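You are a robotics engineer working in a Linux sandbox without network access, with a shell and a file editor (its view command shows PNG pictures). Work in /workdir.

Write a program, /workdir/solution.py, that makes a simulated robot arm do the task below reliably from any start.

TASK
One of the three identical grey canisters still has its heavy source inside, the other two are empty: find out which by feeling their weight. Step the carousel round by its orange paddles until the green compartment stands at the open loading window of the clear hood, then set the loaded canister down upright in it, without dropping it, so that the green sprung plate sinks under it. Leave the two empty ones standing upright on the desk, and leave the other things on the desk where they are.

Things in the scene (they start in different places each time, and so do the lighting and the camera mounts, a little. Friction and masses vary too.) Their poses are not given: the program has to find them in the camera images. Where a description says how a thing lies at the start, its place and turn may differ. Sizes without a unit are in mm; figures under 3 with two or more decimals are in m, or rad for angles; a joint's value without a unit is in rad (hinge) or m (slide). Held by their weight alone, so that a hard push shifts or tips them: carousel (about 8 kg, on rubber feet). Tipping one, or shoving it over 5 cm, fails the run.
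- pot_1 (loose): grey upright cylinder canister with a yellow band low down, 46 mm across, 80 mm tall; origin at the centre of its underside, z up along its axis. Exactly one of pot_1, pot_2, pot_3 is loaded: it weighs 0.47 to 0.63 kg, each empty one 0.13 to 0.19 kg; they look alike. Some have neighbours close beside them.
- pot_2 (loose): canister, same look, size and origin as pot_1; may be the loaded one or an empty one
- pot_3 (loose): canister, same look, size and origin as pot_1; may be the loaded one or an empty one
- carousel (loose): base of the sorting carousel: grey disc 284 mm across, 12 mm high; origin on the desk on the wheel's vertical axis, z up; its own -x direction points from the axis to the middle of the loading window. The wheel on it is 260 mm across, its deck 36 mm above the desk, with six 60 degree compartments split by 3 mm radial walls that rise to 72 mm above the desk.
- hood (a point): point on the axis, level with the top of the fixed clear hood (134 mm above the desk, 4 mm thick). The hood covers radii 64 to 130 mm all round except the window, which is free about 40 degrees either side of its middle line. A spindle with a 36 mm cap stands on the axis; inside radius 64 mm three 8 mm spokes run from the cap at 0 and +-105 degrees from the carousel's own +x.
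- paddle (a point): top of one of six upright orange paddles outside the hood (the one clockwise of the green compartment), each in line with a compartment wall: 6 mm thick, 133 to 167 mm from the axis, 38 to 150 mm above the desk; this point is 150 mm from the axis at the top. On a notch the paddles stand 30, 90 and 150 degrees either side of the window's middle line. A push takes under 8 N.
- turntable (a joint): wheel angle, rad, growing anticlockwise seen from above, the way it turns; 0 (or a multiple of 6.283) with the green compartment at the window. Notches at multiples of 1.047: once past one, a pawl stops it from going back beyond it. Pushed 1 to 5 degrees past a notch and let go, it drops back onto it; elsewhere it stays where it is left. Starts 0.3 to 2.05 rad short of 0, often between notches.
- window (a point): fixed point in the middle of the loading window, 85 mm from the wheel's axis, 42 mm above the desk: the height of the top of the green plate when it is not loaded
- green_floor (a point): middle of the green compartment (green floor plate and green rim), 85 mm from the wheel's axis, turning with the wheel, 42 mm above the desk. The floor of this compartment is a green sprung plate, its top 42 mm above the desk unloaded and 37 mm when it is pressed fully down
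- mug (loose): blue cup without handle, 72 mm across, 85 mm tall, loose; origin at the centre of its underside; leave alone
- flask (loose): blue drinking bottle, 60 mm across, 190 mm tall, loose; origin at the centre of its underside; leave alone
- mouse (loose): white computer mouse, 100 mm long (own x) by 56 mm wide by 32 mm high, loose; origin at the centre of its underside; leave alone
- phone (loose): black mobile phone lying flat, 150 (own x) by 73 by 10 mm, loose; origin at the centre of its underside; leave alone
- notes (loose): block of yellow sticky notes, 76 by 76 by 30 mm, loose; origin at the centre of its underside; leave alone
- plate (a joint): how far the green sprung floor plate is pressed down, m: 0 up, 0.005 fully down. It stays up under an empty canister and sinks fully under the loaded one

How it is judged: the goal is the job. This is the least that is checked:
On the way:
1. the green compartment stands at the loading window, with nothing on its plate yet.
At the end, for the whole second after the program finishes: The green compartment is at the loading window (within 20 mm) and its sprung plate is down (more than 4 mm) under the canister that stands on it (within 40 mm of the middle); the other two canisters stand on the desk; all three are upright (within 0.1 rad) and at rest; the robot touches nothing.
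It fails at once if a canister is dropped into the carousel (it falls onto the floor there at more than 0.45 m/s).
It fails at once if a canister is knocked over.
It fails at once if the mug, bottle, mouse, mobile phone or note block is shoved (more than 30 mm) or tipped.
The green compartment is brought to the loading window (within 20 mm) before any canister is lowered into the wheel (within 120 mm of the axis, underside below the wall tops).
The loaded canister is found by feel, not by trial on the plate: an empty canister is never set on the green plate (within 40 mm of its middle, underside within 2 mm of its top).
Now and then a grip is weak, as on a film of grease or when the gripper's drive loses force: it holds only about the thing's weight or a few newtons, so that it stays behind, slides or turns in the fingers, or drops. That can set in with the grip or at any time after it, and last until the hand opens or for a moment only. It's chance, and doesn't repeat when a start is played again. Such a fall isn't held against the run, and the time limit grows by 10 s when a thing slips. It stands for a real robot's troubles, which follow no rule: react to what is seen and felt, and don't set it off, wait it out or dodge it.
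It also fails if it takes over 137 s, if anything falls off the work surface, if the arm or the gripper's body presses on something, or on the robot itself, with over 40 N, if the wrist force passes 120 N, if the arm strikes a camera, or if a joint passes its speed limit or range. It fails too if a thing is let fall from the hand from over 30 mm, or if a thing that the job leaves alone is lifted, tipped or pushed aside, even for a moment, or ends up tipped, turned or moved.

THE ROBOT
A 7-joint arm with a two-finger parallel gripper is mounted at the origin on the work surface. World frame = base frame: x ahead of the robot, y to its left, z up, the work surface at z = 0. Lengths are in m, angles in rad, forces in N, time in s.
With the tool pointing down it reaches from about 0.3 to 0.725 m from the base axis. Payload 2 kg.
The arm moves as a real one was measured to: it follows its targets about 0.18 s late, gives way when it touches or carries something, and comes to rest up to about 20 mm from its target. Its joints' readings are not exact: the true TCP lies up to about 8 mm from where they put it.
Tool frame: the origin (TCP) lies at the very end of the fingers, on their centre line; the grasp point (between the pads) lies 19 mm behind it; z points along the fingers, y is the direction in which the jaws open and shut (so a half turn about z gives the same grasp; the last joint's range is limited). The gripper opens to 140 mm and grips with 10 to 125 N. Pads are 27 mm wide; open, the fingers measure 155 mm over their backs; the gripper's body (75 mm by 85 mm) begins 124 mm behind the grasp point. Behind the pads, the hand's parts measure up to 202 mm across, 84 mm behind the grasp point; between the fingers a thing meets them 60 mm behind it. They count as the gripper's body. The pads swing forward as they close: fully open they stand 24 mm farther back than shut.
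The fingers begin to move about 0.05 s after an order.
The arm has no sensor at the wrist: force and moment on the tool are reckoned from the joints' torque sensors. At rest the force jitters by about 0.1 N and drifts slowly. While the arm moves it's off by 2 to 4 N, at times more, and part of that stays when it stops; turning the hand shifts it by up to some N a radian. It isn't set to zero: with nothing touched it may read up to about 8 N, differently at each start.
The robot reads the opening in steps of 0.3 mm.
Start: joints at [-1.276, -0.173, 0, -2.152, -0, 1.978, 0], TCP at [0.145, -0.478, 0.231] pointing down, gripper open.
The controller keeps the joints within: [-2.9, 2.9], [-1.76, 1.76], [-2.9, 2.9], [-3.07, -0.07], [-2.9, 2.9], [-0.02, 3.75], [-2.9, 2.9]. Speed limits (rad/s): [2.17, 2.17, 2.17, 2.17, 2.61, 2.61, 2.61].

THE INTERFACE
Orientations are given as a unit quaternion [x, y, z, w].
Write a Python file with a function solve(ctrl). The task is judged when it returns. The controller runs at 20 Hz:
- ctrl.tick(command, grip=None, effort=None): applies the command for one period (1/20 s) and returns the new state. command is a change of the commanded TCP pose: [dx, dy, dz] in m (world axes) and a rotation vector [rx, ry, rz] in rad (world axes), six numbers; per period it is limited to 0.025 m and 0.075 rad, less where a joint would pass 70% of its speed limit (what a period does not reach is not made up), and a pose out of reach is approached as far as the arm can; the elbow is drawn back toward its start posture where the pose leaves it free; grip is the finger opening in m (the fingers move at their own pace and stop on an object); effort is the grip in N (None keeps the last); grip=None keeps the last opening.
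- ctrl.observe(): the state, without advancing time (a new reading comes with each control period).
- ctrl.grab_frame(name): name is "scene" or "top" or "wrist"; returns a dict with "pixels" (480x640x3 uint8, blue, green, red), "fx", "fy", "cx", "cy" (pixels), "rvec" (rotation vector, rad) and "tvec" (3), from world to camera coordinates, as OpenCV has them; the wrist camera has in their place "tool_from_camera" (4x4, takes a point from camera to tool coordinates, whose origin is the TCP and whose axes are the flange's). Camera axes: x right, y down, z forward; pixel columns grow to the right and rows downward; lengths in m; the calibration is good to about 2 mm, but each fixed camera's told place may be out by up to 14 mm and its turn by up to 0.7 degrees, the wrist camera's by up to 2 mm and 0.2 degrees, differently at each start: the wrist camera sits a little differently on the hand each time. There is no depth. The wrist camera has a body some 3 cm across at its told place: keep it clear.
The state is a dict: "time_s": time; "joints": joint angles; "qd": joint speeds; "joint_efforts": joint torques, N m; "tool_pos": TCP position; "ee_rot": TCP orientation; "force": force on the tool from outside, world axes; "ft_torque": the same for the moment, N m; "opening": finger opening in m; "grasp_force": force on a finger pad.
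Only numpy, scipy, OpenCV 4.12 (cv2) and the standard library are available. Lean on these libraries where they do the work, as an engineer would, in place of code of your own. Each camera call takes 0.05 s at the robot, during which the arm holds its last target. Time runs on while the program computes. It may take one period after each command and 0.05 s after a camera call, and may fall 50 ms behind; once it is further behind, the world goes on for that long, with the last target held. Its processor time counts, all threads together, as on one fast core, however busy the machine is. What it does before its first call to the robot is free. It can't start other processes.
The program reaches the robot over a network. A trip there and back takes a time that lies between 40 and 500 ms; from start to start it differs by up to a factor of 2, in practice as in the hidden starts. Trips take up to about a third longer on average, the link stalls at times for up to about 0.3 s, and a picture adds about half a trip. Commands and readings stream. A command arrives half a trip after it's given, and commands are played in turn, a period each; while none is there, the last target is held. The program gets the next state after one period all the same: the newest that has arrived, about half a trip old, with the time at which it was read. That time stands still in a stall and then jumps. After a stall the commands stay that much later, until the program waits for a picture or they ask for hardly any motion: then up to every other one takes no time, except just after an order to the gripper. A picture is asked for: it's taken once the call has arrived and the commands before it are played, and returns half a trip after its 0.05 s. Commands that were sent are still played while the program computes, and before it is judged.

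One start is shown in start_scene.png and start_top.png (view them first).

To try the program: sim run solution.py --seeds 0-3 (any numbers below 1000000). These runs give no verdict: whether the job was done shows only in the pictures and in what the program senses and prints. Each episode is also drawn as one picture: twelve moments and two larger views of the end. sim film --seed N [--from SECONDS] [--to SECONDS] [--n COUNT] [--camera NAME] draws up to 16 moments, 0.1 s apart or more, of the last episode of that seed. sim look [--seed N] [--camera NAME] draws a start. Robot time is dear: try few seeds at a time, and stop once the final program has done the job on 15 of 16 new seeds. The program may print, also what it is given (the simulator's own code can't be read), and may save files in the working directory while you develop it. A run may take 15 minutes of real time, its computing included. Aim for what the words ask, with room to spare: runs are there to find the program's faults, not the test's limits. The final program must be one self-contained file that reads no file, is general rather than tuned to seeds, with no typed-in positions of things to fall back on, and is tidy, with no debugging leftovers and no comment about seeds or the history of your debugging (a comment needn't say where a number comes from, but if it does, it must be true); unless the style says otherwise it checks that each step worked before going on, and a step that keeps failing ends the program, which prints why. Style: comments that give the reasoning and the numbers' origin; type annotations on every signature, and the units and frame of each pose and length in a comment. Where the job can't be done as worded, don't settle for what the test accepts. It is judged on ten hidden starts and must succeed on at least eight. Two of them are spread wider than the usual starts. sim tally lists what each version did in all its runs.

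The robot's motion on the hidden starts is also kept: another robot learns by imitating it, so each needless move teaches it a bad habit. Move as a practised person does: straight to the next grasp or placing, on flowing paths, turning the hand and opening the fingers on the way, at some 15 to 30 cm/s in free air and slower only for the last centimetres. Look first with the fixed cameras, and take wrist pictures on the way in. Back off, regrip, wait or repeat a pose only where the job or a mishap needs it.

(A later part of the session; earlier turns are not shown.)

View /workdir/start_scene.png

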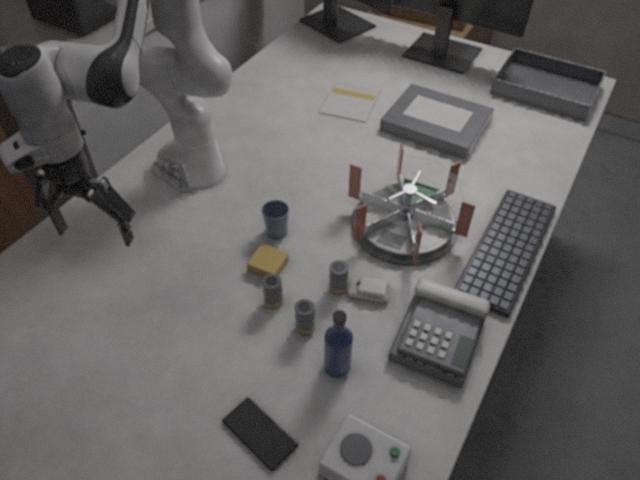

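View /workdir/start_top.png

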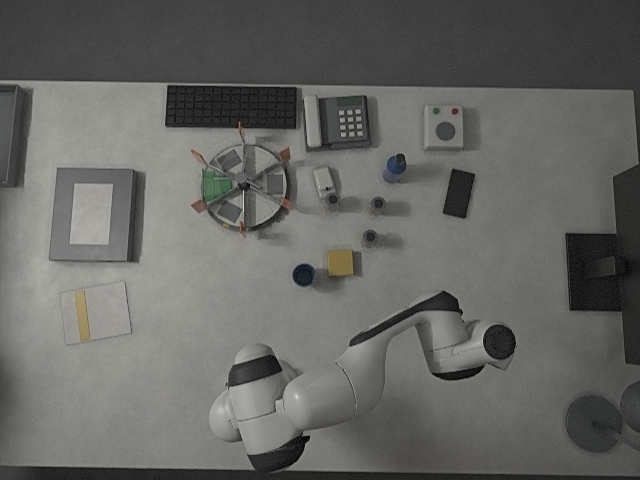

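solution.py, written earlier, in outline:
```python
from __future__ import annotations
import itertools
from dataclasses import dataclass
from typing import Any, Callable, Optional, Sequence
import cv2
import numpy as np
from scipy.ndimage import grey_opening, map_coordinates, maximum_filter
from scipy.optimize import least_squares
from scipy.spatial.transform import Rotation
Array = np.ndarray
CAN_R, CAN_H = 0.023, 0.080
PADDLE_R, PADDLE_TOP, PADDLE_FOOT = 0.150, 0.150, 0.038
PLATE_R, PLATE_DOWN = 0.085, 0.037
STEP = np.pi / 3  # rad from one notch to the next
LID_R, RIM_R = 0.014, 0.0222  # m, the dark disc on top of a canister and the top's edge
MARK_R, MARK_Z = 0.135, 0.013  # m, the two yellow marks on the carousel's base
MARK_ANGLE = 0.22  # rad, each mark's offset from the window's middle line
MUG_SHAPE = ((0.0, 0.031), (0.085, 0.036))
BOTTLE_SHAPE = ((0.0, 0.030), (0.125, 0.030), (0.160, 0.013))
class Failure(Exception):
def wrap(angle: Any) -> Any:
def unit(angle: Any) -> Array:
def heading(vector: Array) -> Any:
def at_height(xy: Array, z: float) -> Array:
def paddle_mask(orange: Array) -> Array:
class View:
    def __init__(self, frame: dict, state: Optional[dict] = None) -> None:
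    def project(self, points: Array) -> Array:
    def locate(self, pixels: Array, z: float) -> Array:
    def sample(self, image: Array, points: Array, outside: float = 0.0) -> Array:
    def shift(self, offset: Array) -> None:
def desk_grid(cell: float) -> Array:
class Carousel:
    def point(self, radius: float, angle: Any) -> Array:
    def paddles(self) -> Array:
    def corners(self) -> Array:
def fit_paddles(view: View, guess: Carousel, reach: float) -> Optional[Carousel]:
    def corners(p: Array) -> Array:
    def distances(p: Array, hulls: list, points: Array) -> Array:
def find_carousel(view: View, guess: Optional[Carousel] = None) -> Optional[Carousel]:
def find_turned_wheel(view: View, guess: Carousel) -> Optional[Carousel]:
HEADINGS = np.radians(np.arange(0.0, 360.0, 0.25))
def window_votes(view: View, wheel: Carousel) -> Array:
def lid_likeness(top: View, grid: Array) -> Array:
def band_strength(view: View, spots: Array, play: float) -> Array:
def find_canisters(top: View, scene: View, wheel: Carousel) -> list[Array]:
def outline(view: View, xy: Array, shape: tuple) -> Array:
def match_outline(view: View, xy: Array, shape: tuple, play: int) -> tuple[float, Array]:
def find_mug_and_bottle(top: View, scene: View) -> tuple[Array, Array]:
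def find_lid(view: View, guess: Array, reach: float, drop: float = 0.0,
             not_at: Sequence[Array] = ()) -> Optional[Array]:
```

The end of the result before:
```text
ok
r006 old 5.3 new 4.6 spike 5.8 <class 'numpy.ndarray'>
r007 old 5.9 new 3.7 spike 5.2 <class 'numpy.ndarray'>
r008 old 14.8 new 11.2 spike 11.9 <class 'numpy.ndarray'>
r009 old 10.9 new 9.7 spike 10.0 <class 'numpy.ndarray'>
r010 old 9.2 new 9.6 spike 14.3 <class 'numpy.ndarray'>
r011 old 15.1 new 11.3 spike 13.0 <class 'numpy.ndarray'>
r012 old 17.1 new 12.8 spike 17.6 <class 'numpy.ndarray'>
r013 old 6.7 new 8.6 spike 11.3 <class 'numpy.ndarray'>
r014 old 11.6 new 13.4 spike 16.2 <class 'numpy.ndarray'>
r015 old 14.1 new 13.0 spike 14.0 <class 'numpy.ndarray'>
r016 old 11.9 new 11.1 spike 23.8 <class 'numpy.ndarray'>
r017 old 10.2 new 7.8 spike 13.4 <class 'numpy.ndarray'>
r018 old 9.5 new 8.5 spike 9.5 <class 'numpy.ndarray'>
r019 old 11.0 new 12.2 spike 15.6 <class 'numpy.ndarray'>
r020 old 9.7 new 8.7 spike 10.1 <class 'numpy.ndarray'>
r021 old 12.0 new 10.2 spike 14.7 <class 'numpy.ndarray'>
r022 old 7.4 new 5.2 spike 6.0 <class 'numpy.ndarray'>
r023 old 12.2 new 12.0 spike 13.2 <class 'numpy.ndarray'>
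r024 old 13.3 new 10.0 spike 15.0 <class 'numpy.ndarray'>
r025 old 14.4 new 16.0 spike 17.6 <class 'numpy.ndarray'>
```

```bash
cd /workdir && python3 - <<'E'
import pickle,glob,numpy as np,collections
M=collections.defaultdict(list)
for p in sorted(glob.glob('d/r0*'))[6:]:
  log,fr=pickle.load(open(p,'rb'))
  F=np.array([s['force'] for s in log]);who=None;n=0
  for i,s in enumerate(log):
    if s['who'][1]!='follow' or i<3: who=None;continue
    if who!=s['who']:
      who=s['who'];u=np.median(F[max(0,i-40):i],axis=0);key=tuple(who[2:4])+((s['grip'],) if who[3]=='push' else ());M[key].append(0)
    M[key][-1]=max(M[key][-1],np.linalg.norm(F[i-2:i+1]-u,axis=1).min())
for k,v in M.items(): print(k,np.round(sorted(v)[-4:],1))
E
```

```text
('travel', 'bring_green_to_window') [4.6 5.2 5.4 5.6]
('travel', 'push', 0.0) [12.8 13.  13.4 16. ]
('travel', 'push', None) [8.3 9.  9.4 9.6]
('travel', 'spot') [ 7.2  7.4 11.1 11.2]
('reach_for', 'pick_loaded') [3.5 4.1 6.8 8.6]
('travel', 'weigh') [4.4 4.6 5.3 5.6]
('carry', 'load') [ 8.9  8.9  9.7 10. ]
('set_down', 'load') [2.6 3.1 3.1 3.5]
('travel', 'stands_on_plate') [ 8.4  9.7 10.1 10.4]
('put_back', 'pick_loaded') [5.7 6.5 7.5 7.9]
('travel', 'sight') [6.6 6.7 7.2 7.4]
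```

```bash
cd /workdir && python3 -c "import solution" && sim run solution.py --seeds 112-115; sim tally | tail -1
```

```text
seed 112: ran (37.93 s, 1.02 s of it while the program computed)
  peaks (forces smoothed over 0.04 s; joint_speed as a share of its limit): {'wrist_N': 12.89, 'joint_speed': 0.34}
  printed:
    turn left to the window: 110.2 degrees
    turn left to the window: 0.2 degrees
    this canister weighs 2.0 N
    this canister weighs 6.9 N
    the loaded canister stands on the green plate
seed 113: ran (46.79 s, 0.72 s of it while the program computed)
  peaks (forces smoothed over 0.04 s; joint_speed as a share of its limit): {'wrist_N': 12.1, 'joint_speed': 0.44}
  printed:
    turn left to the window: 119.7 degrees
    turn left to the window: 0.0 degrees
    this canister weighs 1.2 N
    the canister slipped; gripping it afresh
    the canister slipped; gripping it afresh
    this canister weighs 6.6 N
    the loaded canister stands on the green plate
seed 114: ran (32.57 s, 0.58 s of it while the program computed)
  peaks (forces smoothed over 0.04 s; joint_speed as a share of its limit): {'wrist_N': 12.49, 'joint_speed': 0.39}
  printed:
    turn left to the window: 59.9 degrees
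    turn left to the window: -0.2 degrees
    this canister weighs 1.7 N
    this canister weighs 6.3 N
    the loaded canister stands on the green plate
seed 115: ran (43.96 s, 0.83 s of it while the program computed)
  peaks (forces smoothed over 0.04 s; joint_speed as a share of its limit): {'wrist_N': 11.97, 'joint_speed': 0.4}
  printed:
    turn left to the window: 119.7 degrees
    turn left to the window: -0.1 degrees
    this canister weighs 1.7 N
    this canister weighs 1.6 N
    this canister weighs 6.2 N
    the loaded canister stands on the green plate
seed 112 drawn, picture: /workdir/pics/film_42_112.png
seed 113 drawn, picture: /workdir/pics/film_42_113.png
seed 114 drawn, picture: /workdir/pics/film_42_114.png
seed 115 drawn, picture: /workdir/pics/film_42_115.png
4 run
version 17, solution.py as it stands: 4 runs, on seeds 112-115; peak wrist force 13 N, highest fall 0 mm, largest shift of a thing to be left alone 0 mm
```

```bash
cd /workdir && sim film --seed 113 --from 23 --to 38 --n 16 --camera wrist
```

View /workdir/pics/part_6_113.png

```text
picture: /workdir/pics/part_6_113.png
```

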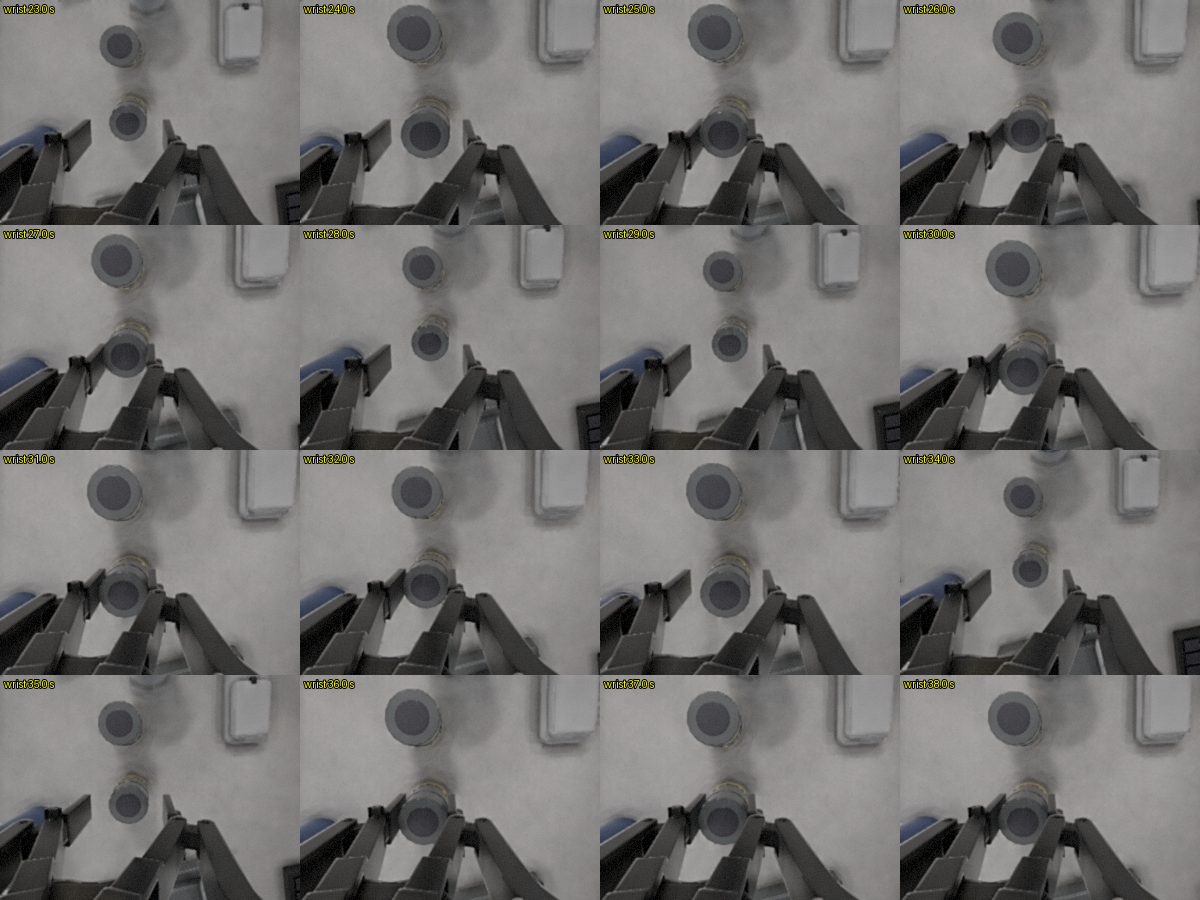

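```bash
cd /workdir && sim run solution.py --seeds 116-121; sim tally | tail -1
```

```text
seed 116: ran (24.12 s, 0.61 s of it while the program computed)
  peaks (forces smoothed over 0.04 s; joint_speed as a share of its limit): {'wrist_N': 7.64, 'joint_speed': 0.33}
  printed:
    turn left to the window: 30.3 degrees
    turn left to the window: 1.2 degrees
    this canister weighs 6.0 N
    the loaded canister stands on the green plate
seed 117: ran (35.9 s, 0.53 s of it while the program computed)
  peaks (forces smoothed over 0.04 s; joint_speed as a share of its limit): {'wrist_N': 10.35, 'joint_speed': 0.38}
  printed:
    turn left to the window: 65.5 degrees
    turn left to the window: 0.9 degrees
    this canister weighs 1.8 N
    this canister weighs 5.5 N
    the loaded canister stands on the green plate
seed 118: ran (27.57 s, 0.51 s of it while the program computed)
  peaks (forces smoothed over 0.04 s; joint_speed as a share of its limit): {'wrist_N': 12.94, 'joint_speed': 0.33}
  printed:
    turn left to the window: 63.7 degrees
    turn left to the window: -1.1 degrees
    this canister weighs 5.4 N
    the loaded canister stands on the green plate
seed 119: ran (40.81 s, 0.55 s of it while the program computed)
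  peaks (forces smoothed over 0.04 s; joint_speed as a share of its limit): {'wrist_N': 9.37, 'joint_speed': 0.38}
  printed:
    turn left to the window: 39.5 degrees
    turn left to the window: -2.0 degrees
    this canister weighs 1.8 N
    this canister weighs 1.3 N
    this canister weighs 6.2 N
    the loaded canister stands on the green plate
seed 120: ran (33.34 s, 0.64 s of it while the program computed)
  peaks (forces smoothed over 0.04 s; joint_speed as a share of its limit): {'wrist_N': 12.39, 'joint_speed': 0.39}
  printed:
    turn left to the window: 59.7 degrees
    turn left to the window: -0.1 degrees
    this canister weighs 1.6 N
    this canister weighs 6.4 N
    the loaded canister stands on the green plate
seed 121: ran (32.29 s, 0.73 s of it while the program computed)
  peaks (forces smoothed over 0.04 s; joint_speed as a share of its limit): {'wrist_N': 13.11, 'joint_speed': 0.36}
  printed:
    turn left to the window: 60.0 degrees
    turn left to the window: 0.0 degrees
    this canister weighs 2.0 N
    this canister weighs 6.6 N
    the loaded canister stands on the green plate
seed 116 drawn, picture: /workdir/pics/film_48_116.png
seed 117 drawn, picture: /workdir/pics/film_48_117.png
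seed 118 drawn, picture: /workdir/pics/film_48_118.png
seed 119 drawn, picture: /workdir/pics/film_48_119.png
seed 120 drawn, picture: /workdir/pics/film_48_120.png
seed 121 drawn, picture: /workdir/pics/film_48_121.png
6 run
version 17, solution.py as it stands: 10 runs, on seeds 112-121; peak wrist force 13 N, highest fall 0 mm, largest shift of a thing to be left alone 0 mm
```

```bash
cd /workdir && sim run solution.py --seeds 122-127; sim tally | tail -1
```

```text
seed 122: ran (24.33 s, 0.63 s of it while the program computed)
  peaks (forces smoothed over 0.04 s; joint_speed as a share of its limit): {'wrist_N': 6.93, 'joint_speed': 0.35}
  printed:
    turn left to the window: 37.2 degrees
    turn left to the window: 1.6 degrees
    this canister weighs 5.9 N
    the loaded canister stands on the green plate
seed 123: ran (41.43 s, 0.7 s of it while the program computed)
  peaks (forces smoothed over 0.04 s; joint_speed as a share of its limit): {'wrist_N': 9.78, 'joint_speed': 0.41}
  printed:
    turn left to the window: 98.6 degrees
    turn left to the window: -1.4 degrees
    this canister weighs 1.6 N
    this canister weighs 1.4 N
    this canister weighs 5.7 N
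    the loaded canister stands on the green plate
seed 124: ran (53.74 s, 0.5 s of it while the program computed)
  peaks (forces smoothed over 0.04 s; joint_speed as a share of its limit): {'wrist_N': 13.55, 'joint_speed': 0.33}
  printed:
    turn left to the window: 97.3 degrees
    turn left to the window: 1.4 degrees
    the canister slipped; gripping it afresh
    this canister weighs 1.7 N
    this canister weighs 1.7 N
    this canister weighs 6.3 N
    the loaded canister stands on the green plate
seed 125: ran (41.89 s, 0.61 s of it while the program computed)
  peaks (forces smoothed over 0.04 s; joint_speed as a share of its limit): {'wrist_N': 13.83, 'joint_speed': 0.48}
  printed:
    turn left to the window: 107.9 degrees
    turn left to the window: 0.5 degrees
    this canister weighs 1.8 N
    this canister weighs 1.8 N
    this canister weighs 5.5 N
    the loaded canister stands on the green plate
seed 126: ran (42.74 s, 0.67 s of it while the program computed)
  peaks (forces smoothed over 0.04 s; joint_speed as a share of its limit): {'wrist_N': 10.89, 'joint_speed': 0.35}
  printed:
    turn left to the window: 106.8 degrees
    turn left to the window: 1.1 degrees
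    the canister slipped; gripping it afresh
    this canister weighs 1.7 N
    this canister weighs 6.1 N
    the loaded canister stands on the green plate
seed 127: ran (25.5 s, 0.59 s of it while the program computed)
  peaks (forces smoothed over 0.04 s; joint_speed as a share of its limit): {'wrist_N': 11.54, 'joint_speed': 0.35}
  printed:
    turn left to the window: 85.5 degrees
    turn left to the window: -0.4 degrees
    this canister weighs 5.5 N
    the loaded canister stands on the green plate
seed 122 drawn, picture: /workdir/pics/film_54_122.png
seed 123 drawn, picture: /workdir/pics/film_54_123.png
seed 124 drawn, picture: /workdir/pics/film_54_124.png
seed 125 drawn, picture: /workdir/pics/film_54_125.png
seed 126 drawn, picture: /workdir/pics/film_54_126.png
seed 127 drawn, picture: /workdir/pics/film_54_127.png
6 run
version 17, solution.py as it stands: 16 runs, on seeds 112-127; peak wrist force 14 N, highest fall 0 mm, largest shift of a thing to be left alone 0 mm
```

```bash
cd /workdir && python3 - <<'E'
import cv2,glob,numpy as np
T=[]
for s in range(112,128):
    im=cv2.imread(sorted(glob.glob(f'pics/film_*_{s}.png'))[-1])
    w=cv2.resize(im[675+90:675+400,80:500],(352,260)); t=cv2.resize(im[675+100:675+330,600+130:600+470],(384,260),interpolation=cv2.INTER_CUBIC)
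    x=np.hstack([w,t]);cv2.putText(x,str(s),(5,22),0,.7,(0,255,255),2);T.append(x)
for k,n in ((0,'a.png'),(8,'b.png')):
    cv2.imwrite(n,np.vstack([np.hstack(T[k+i:k+i+2]) for i in range(0,8,2)]))
E
sim film --seed 124 --from 17 --to 29 --n 16 --camera wrist; sim film --seed 126 --from 16 --to 27 --n 16 --camera wrist
```

View /workdir/a.png

View /workdir/b.png

View /workdir/pics/part_7_124.png

View /workdir/pics/part_8_126.png

```text
picture: /workdir/pics/part_7_124.png
picture: /workdir/pics/part_8_126.png
```

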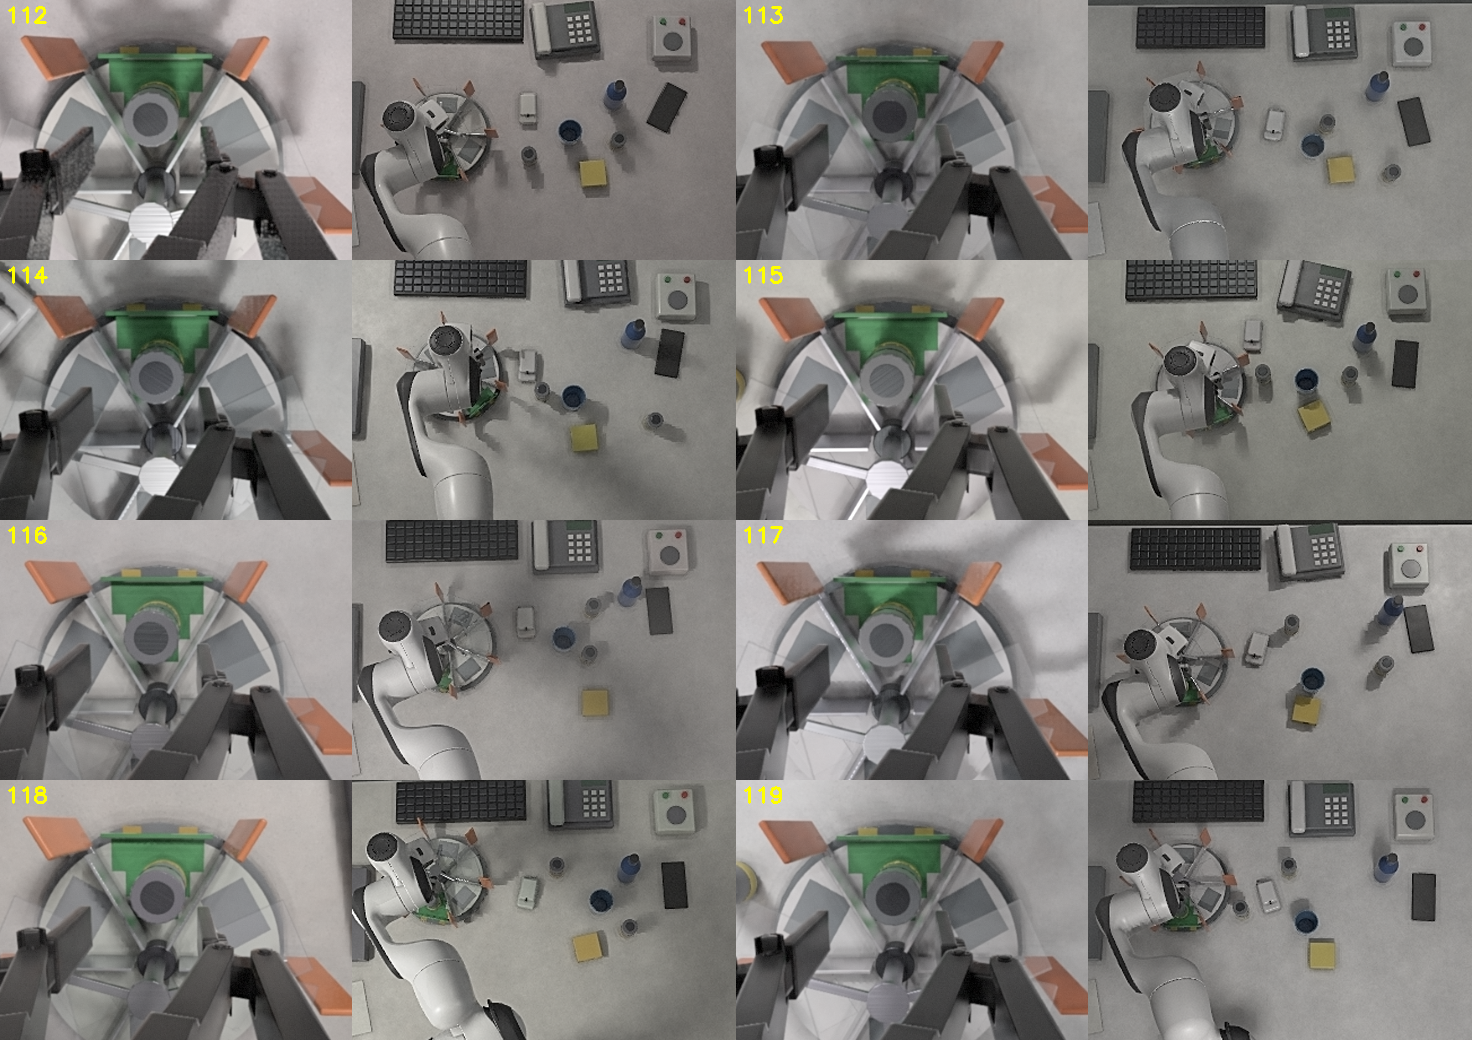

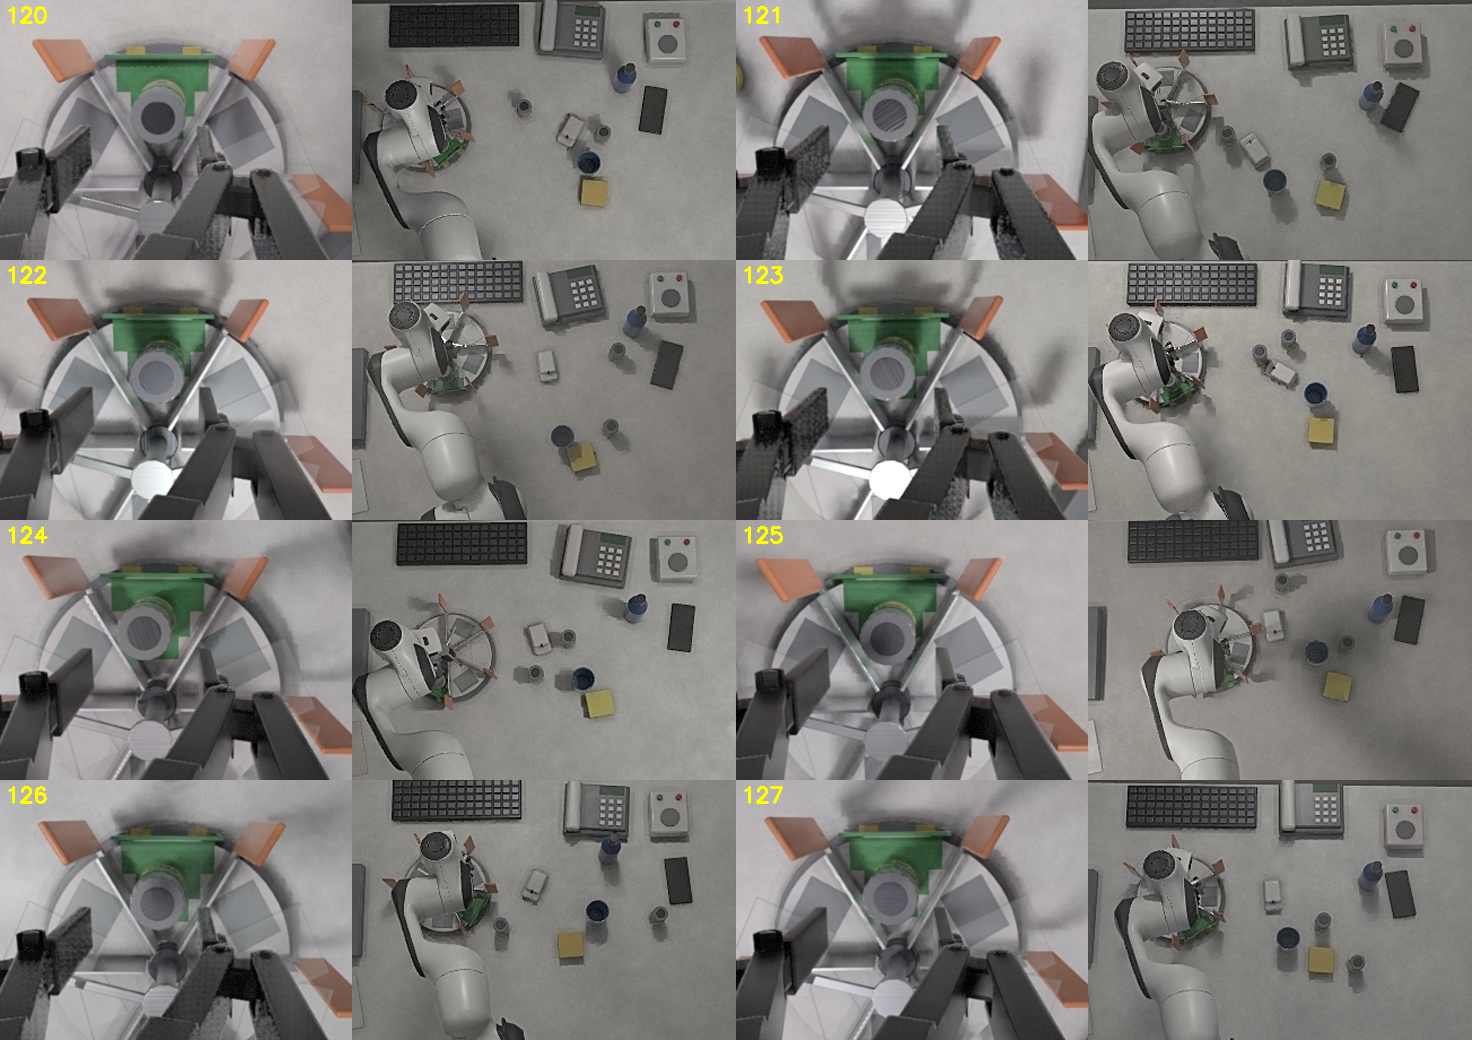

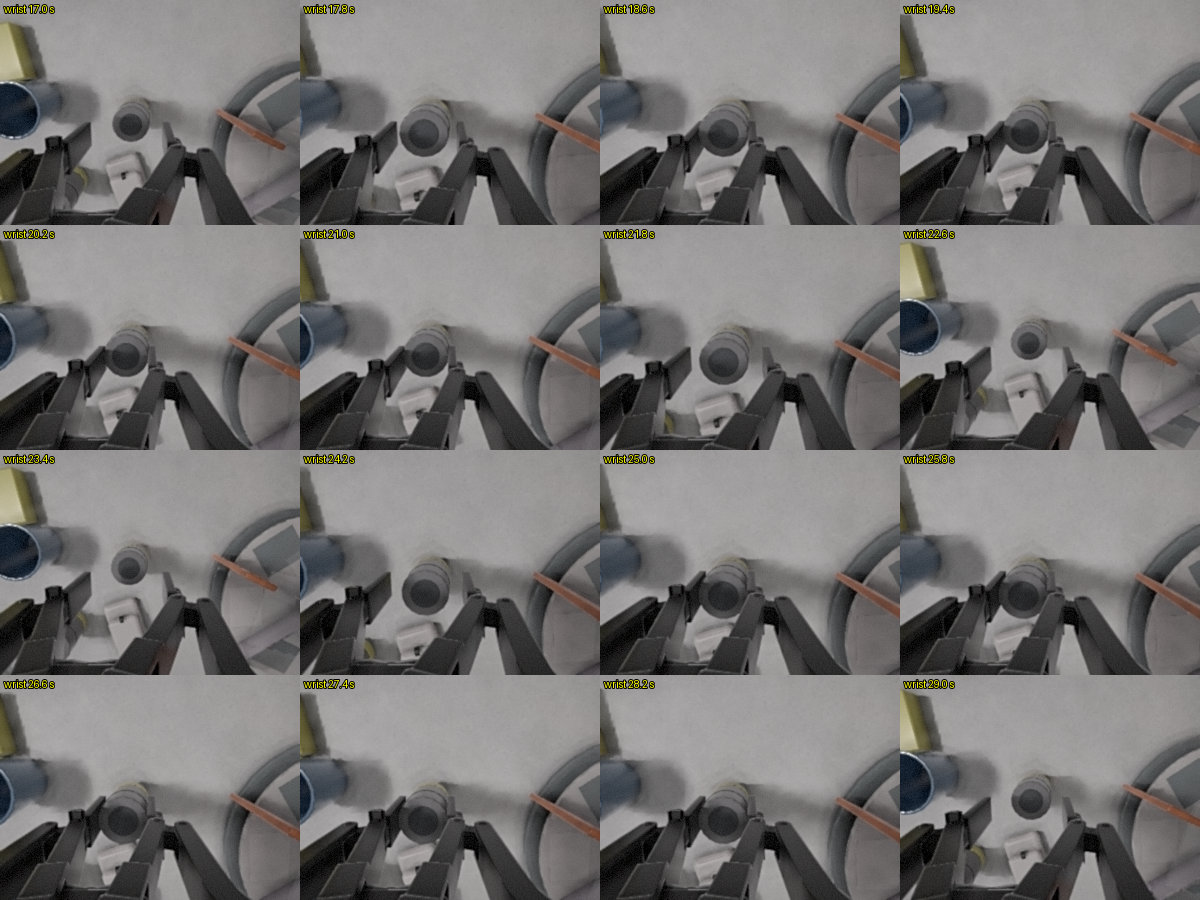

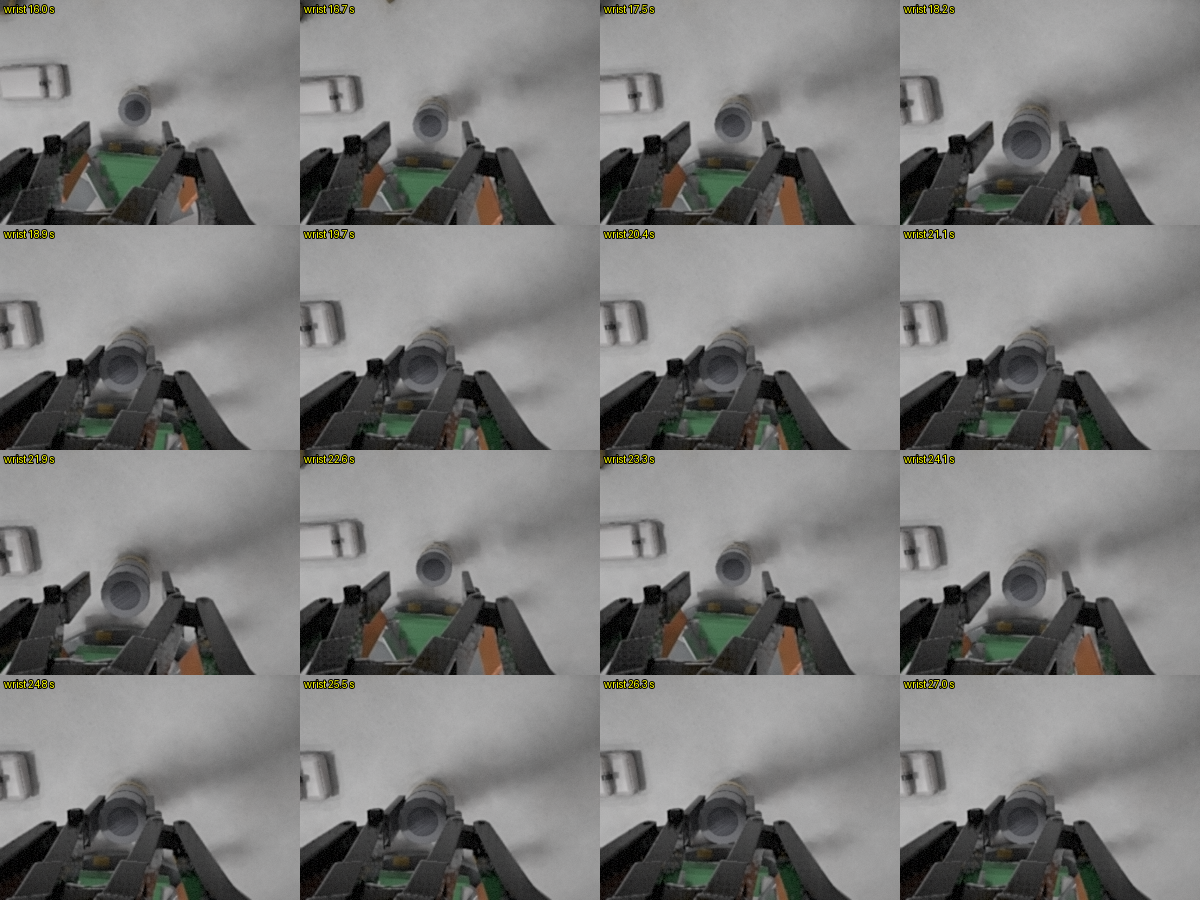

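```bash
cd /workdir && grep -n -i "dbg\|seed\|open(\|pickle" solution.py; python3 - <<'E'
import ast,re
s=open('solution.py').read();t=ast.parse(s)
for f in ast.walk(t):
    if isinstance(f,ast.FunctionDef):
        if f.returns is None or any(a.annotation is None and a.arg!='self' for a in f.args.args): print('unannotated',f.name)
        if len(re.findall(r'\b'+f.name+r'\b',s))<2 and f.name!='solve': print('unused',f.name)
print([n for n in set(re.findall(r'\b[A-Z][A-Z_]{2,}\b',s)) if len(re.findall(r'\b'+n+r'\b',s))<2 and re.search(r'^[A-Z_, ]*\b'+n+r'\b.* = ',s,re.M)])
E
sim tally | tail -7
```

```text
[]
version 11, solution.py: 8 runs, on seeds 100-107; peak wrist force 14 N, highest fall 7 mm, largest shift of a thing to be left alone 1 mm
version 12, dev.py: 1 runs, on seeds 105; peak wrist force 12 N, highest fall 1 mm, largest shift of a thing to be left alone 0 mm
version 13, dev.py: 2 runs, on seeds 102,105; peak wrist force 13 N, highest fall 0 mm, largest shift of a thing to be left alone 0 mm
version 14, dev.py: 1 runs, on seeds 105; peak wrist force 12 N, highest fall 0 mm, largest shift of a thing to be left alone 0 mm
version 15, solution.py: 4 runs, on seeds 108-111; peak wrist force 16 N, highest fall 0 mm, largest shift of a thing to be left alone 0 mm
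version 16, dev.py: 1 runs, on seeds 110; peak wrist force 13 N, highest fall 0 mm, largest shift of a thing to be left alone 0 mm
version 17, solution.py as it stands: 16 runs, on seeds 112-127; peak wrist force 14 N, highest fall 0 mm, largest shift of a thing to be left alone 0 mm
```

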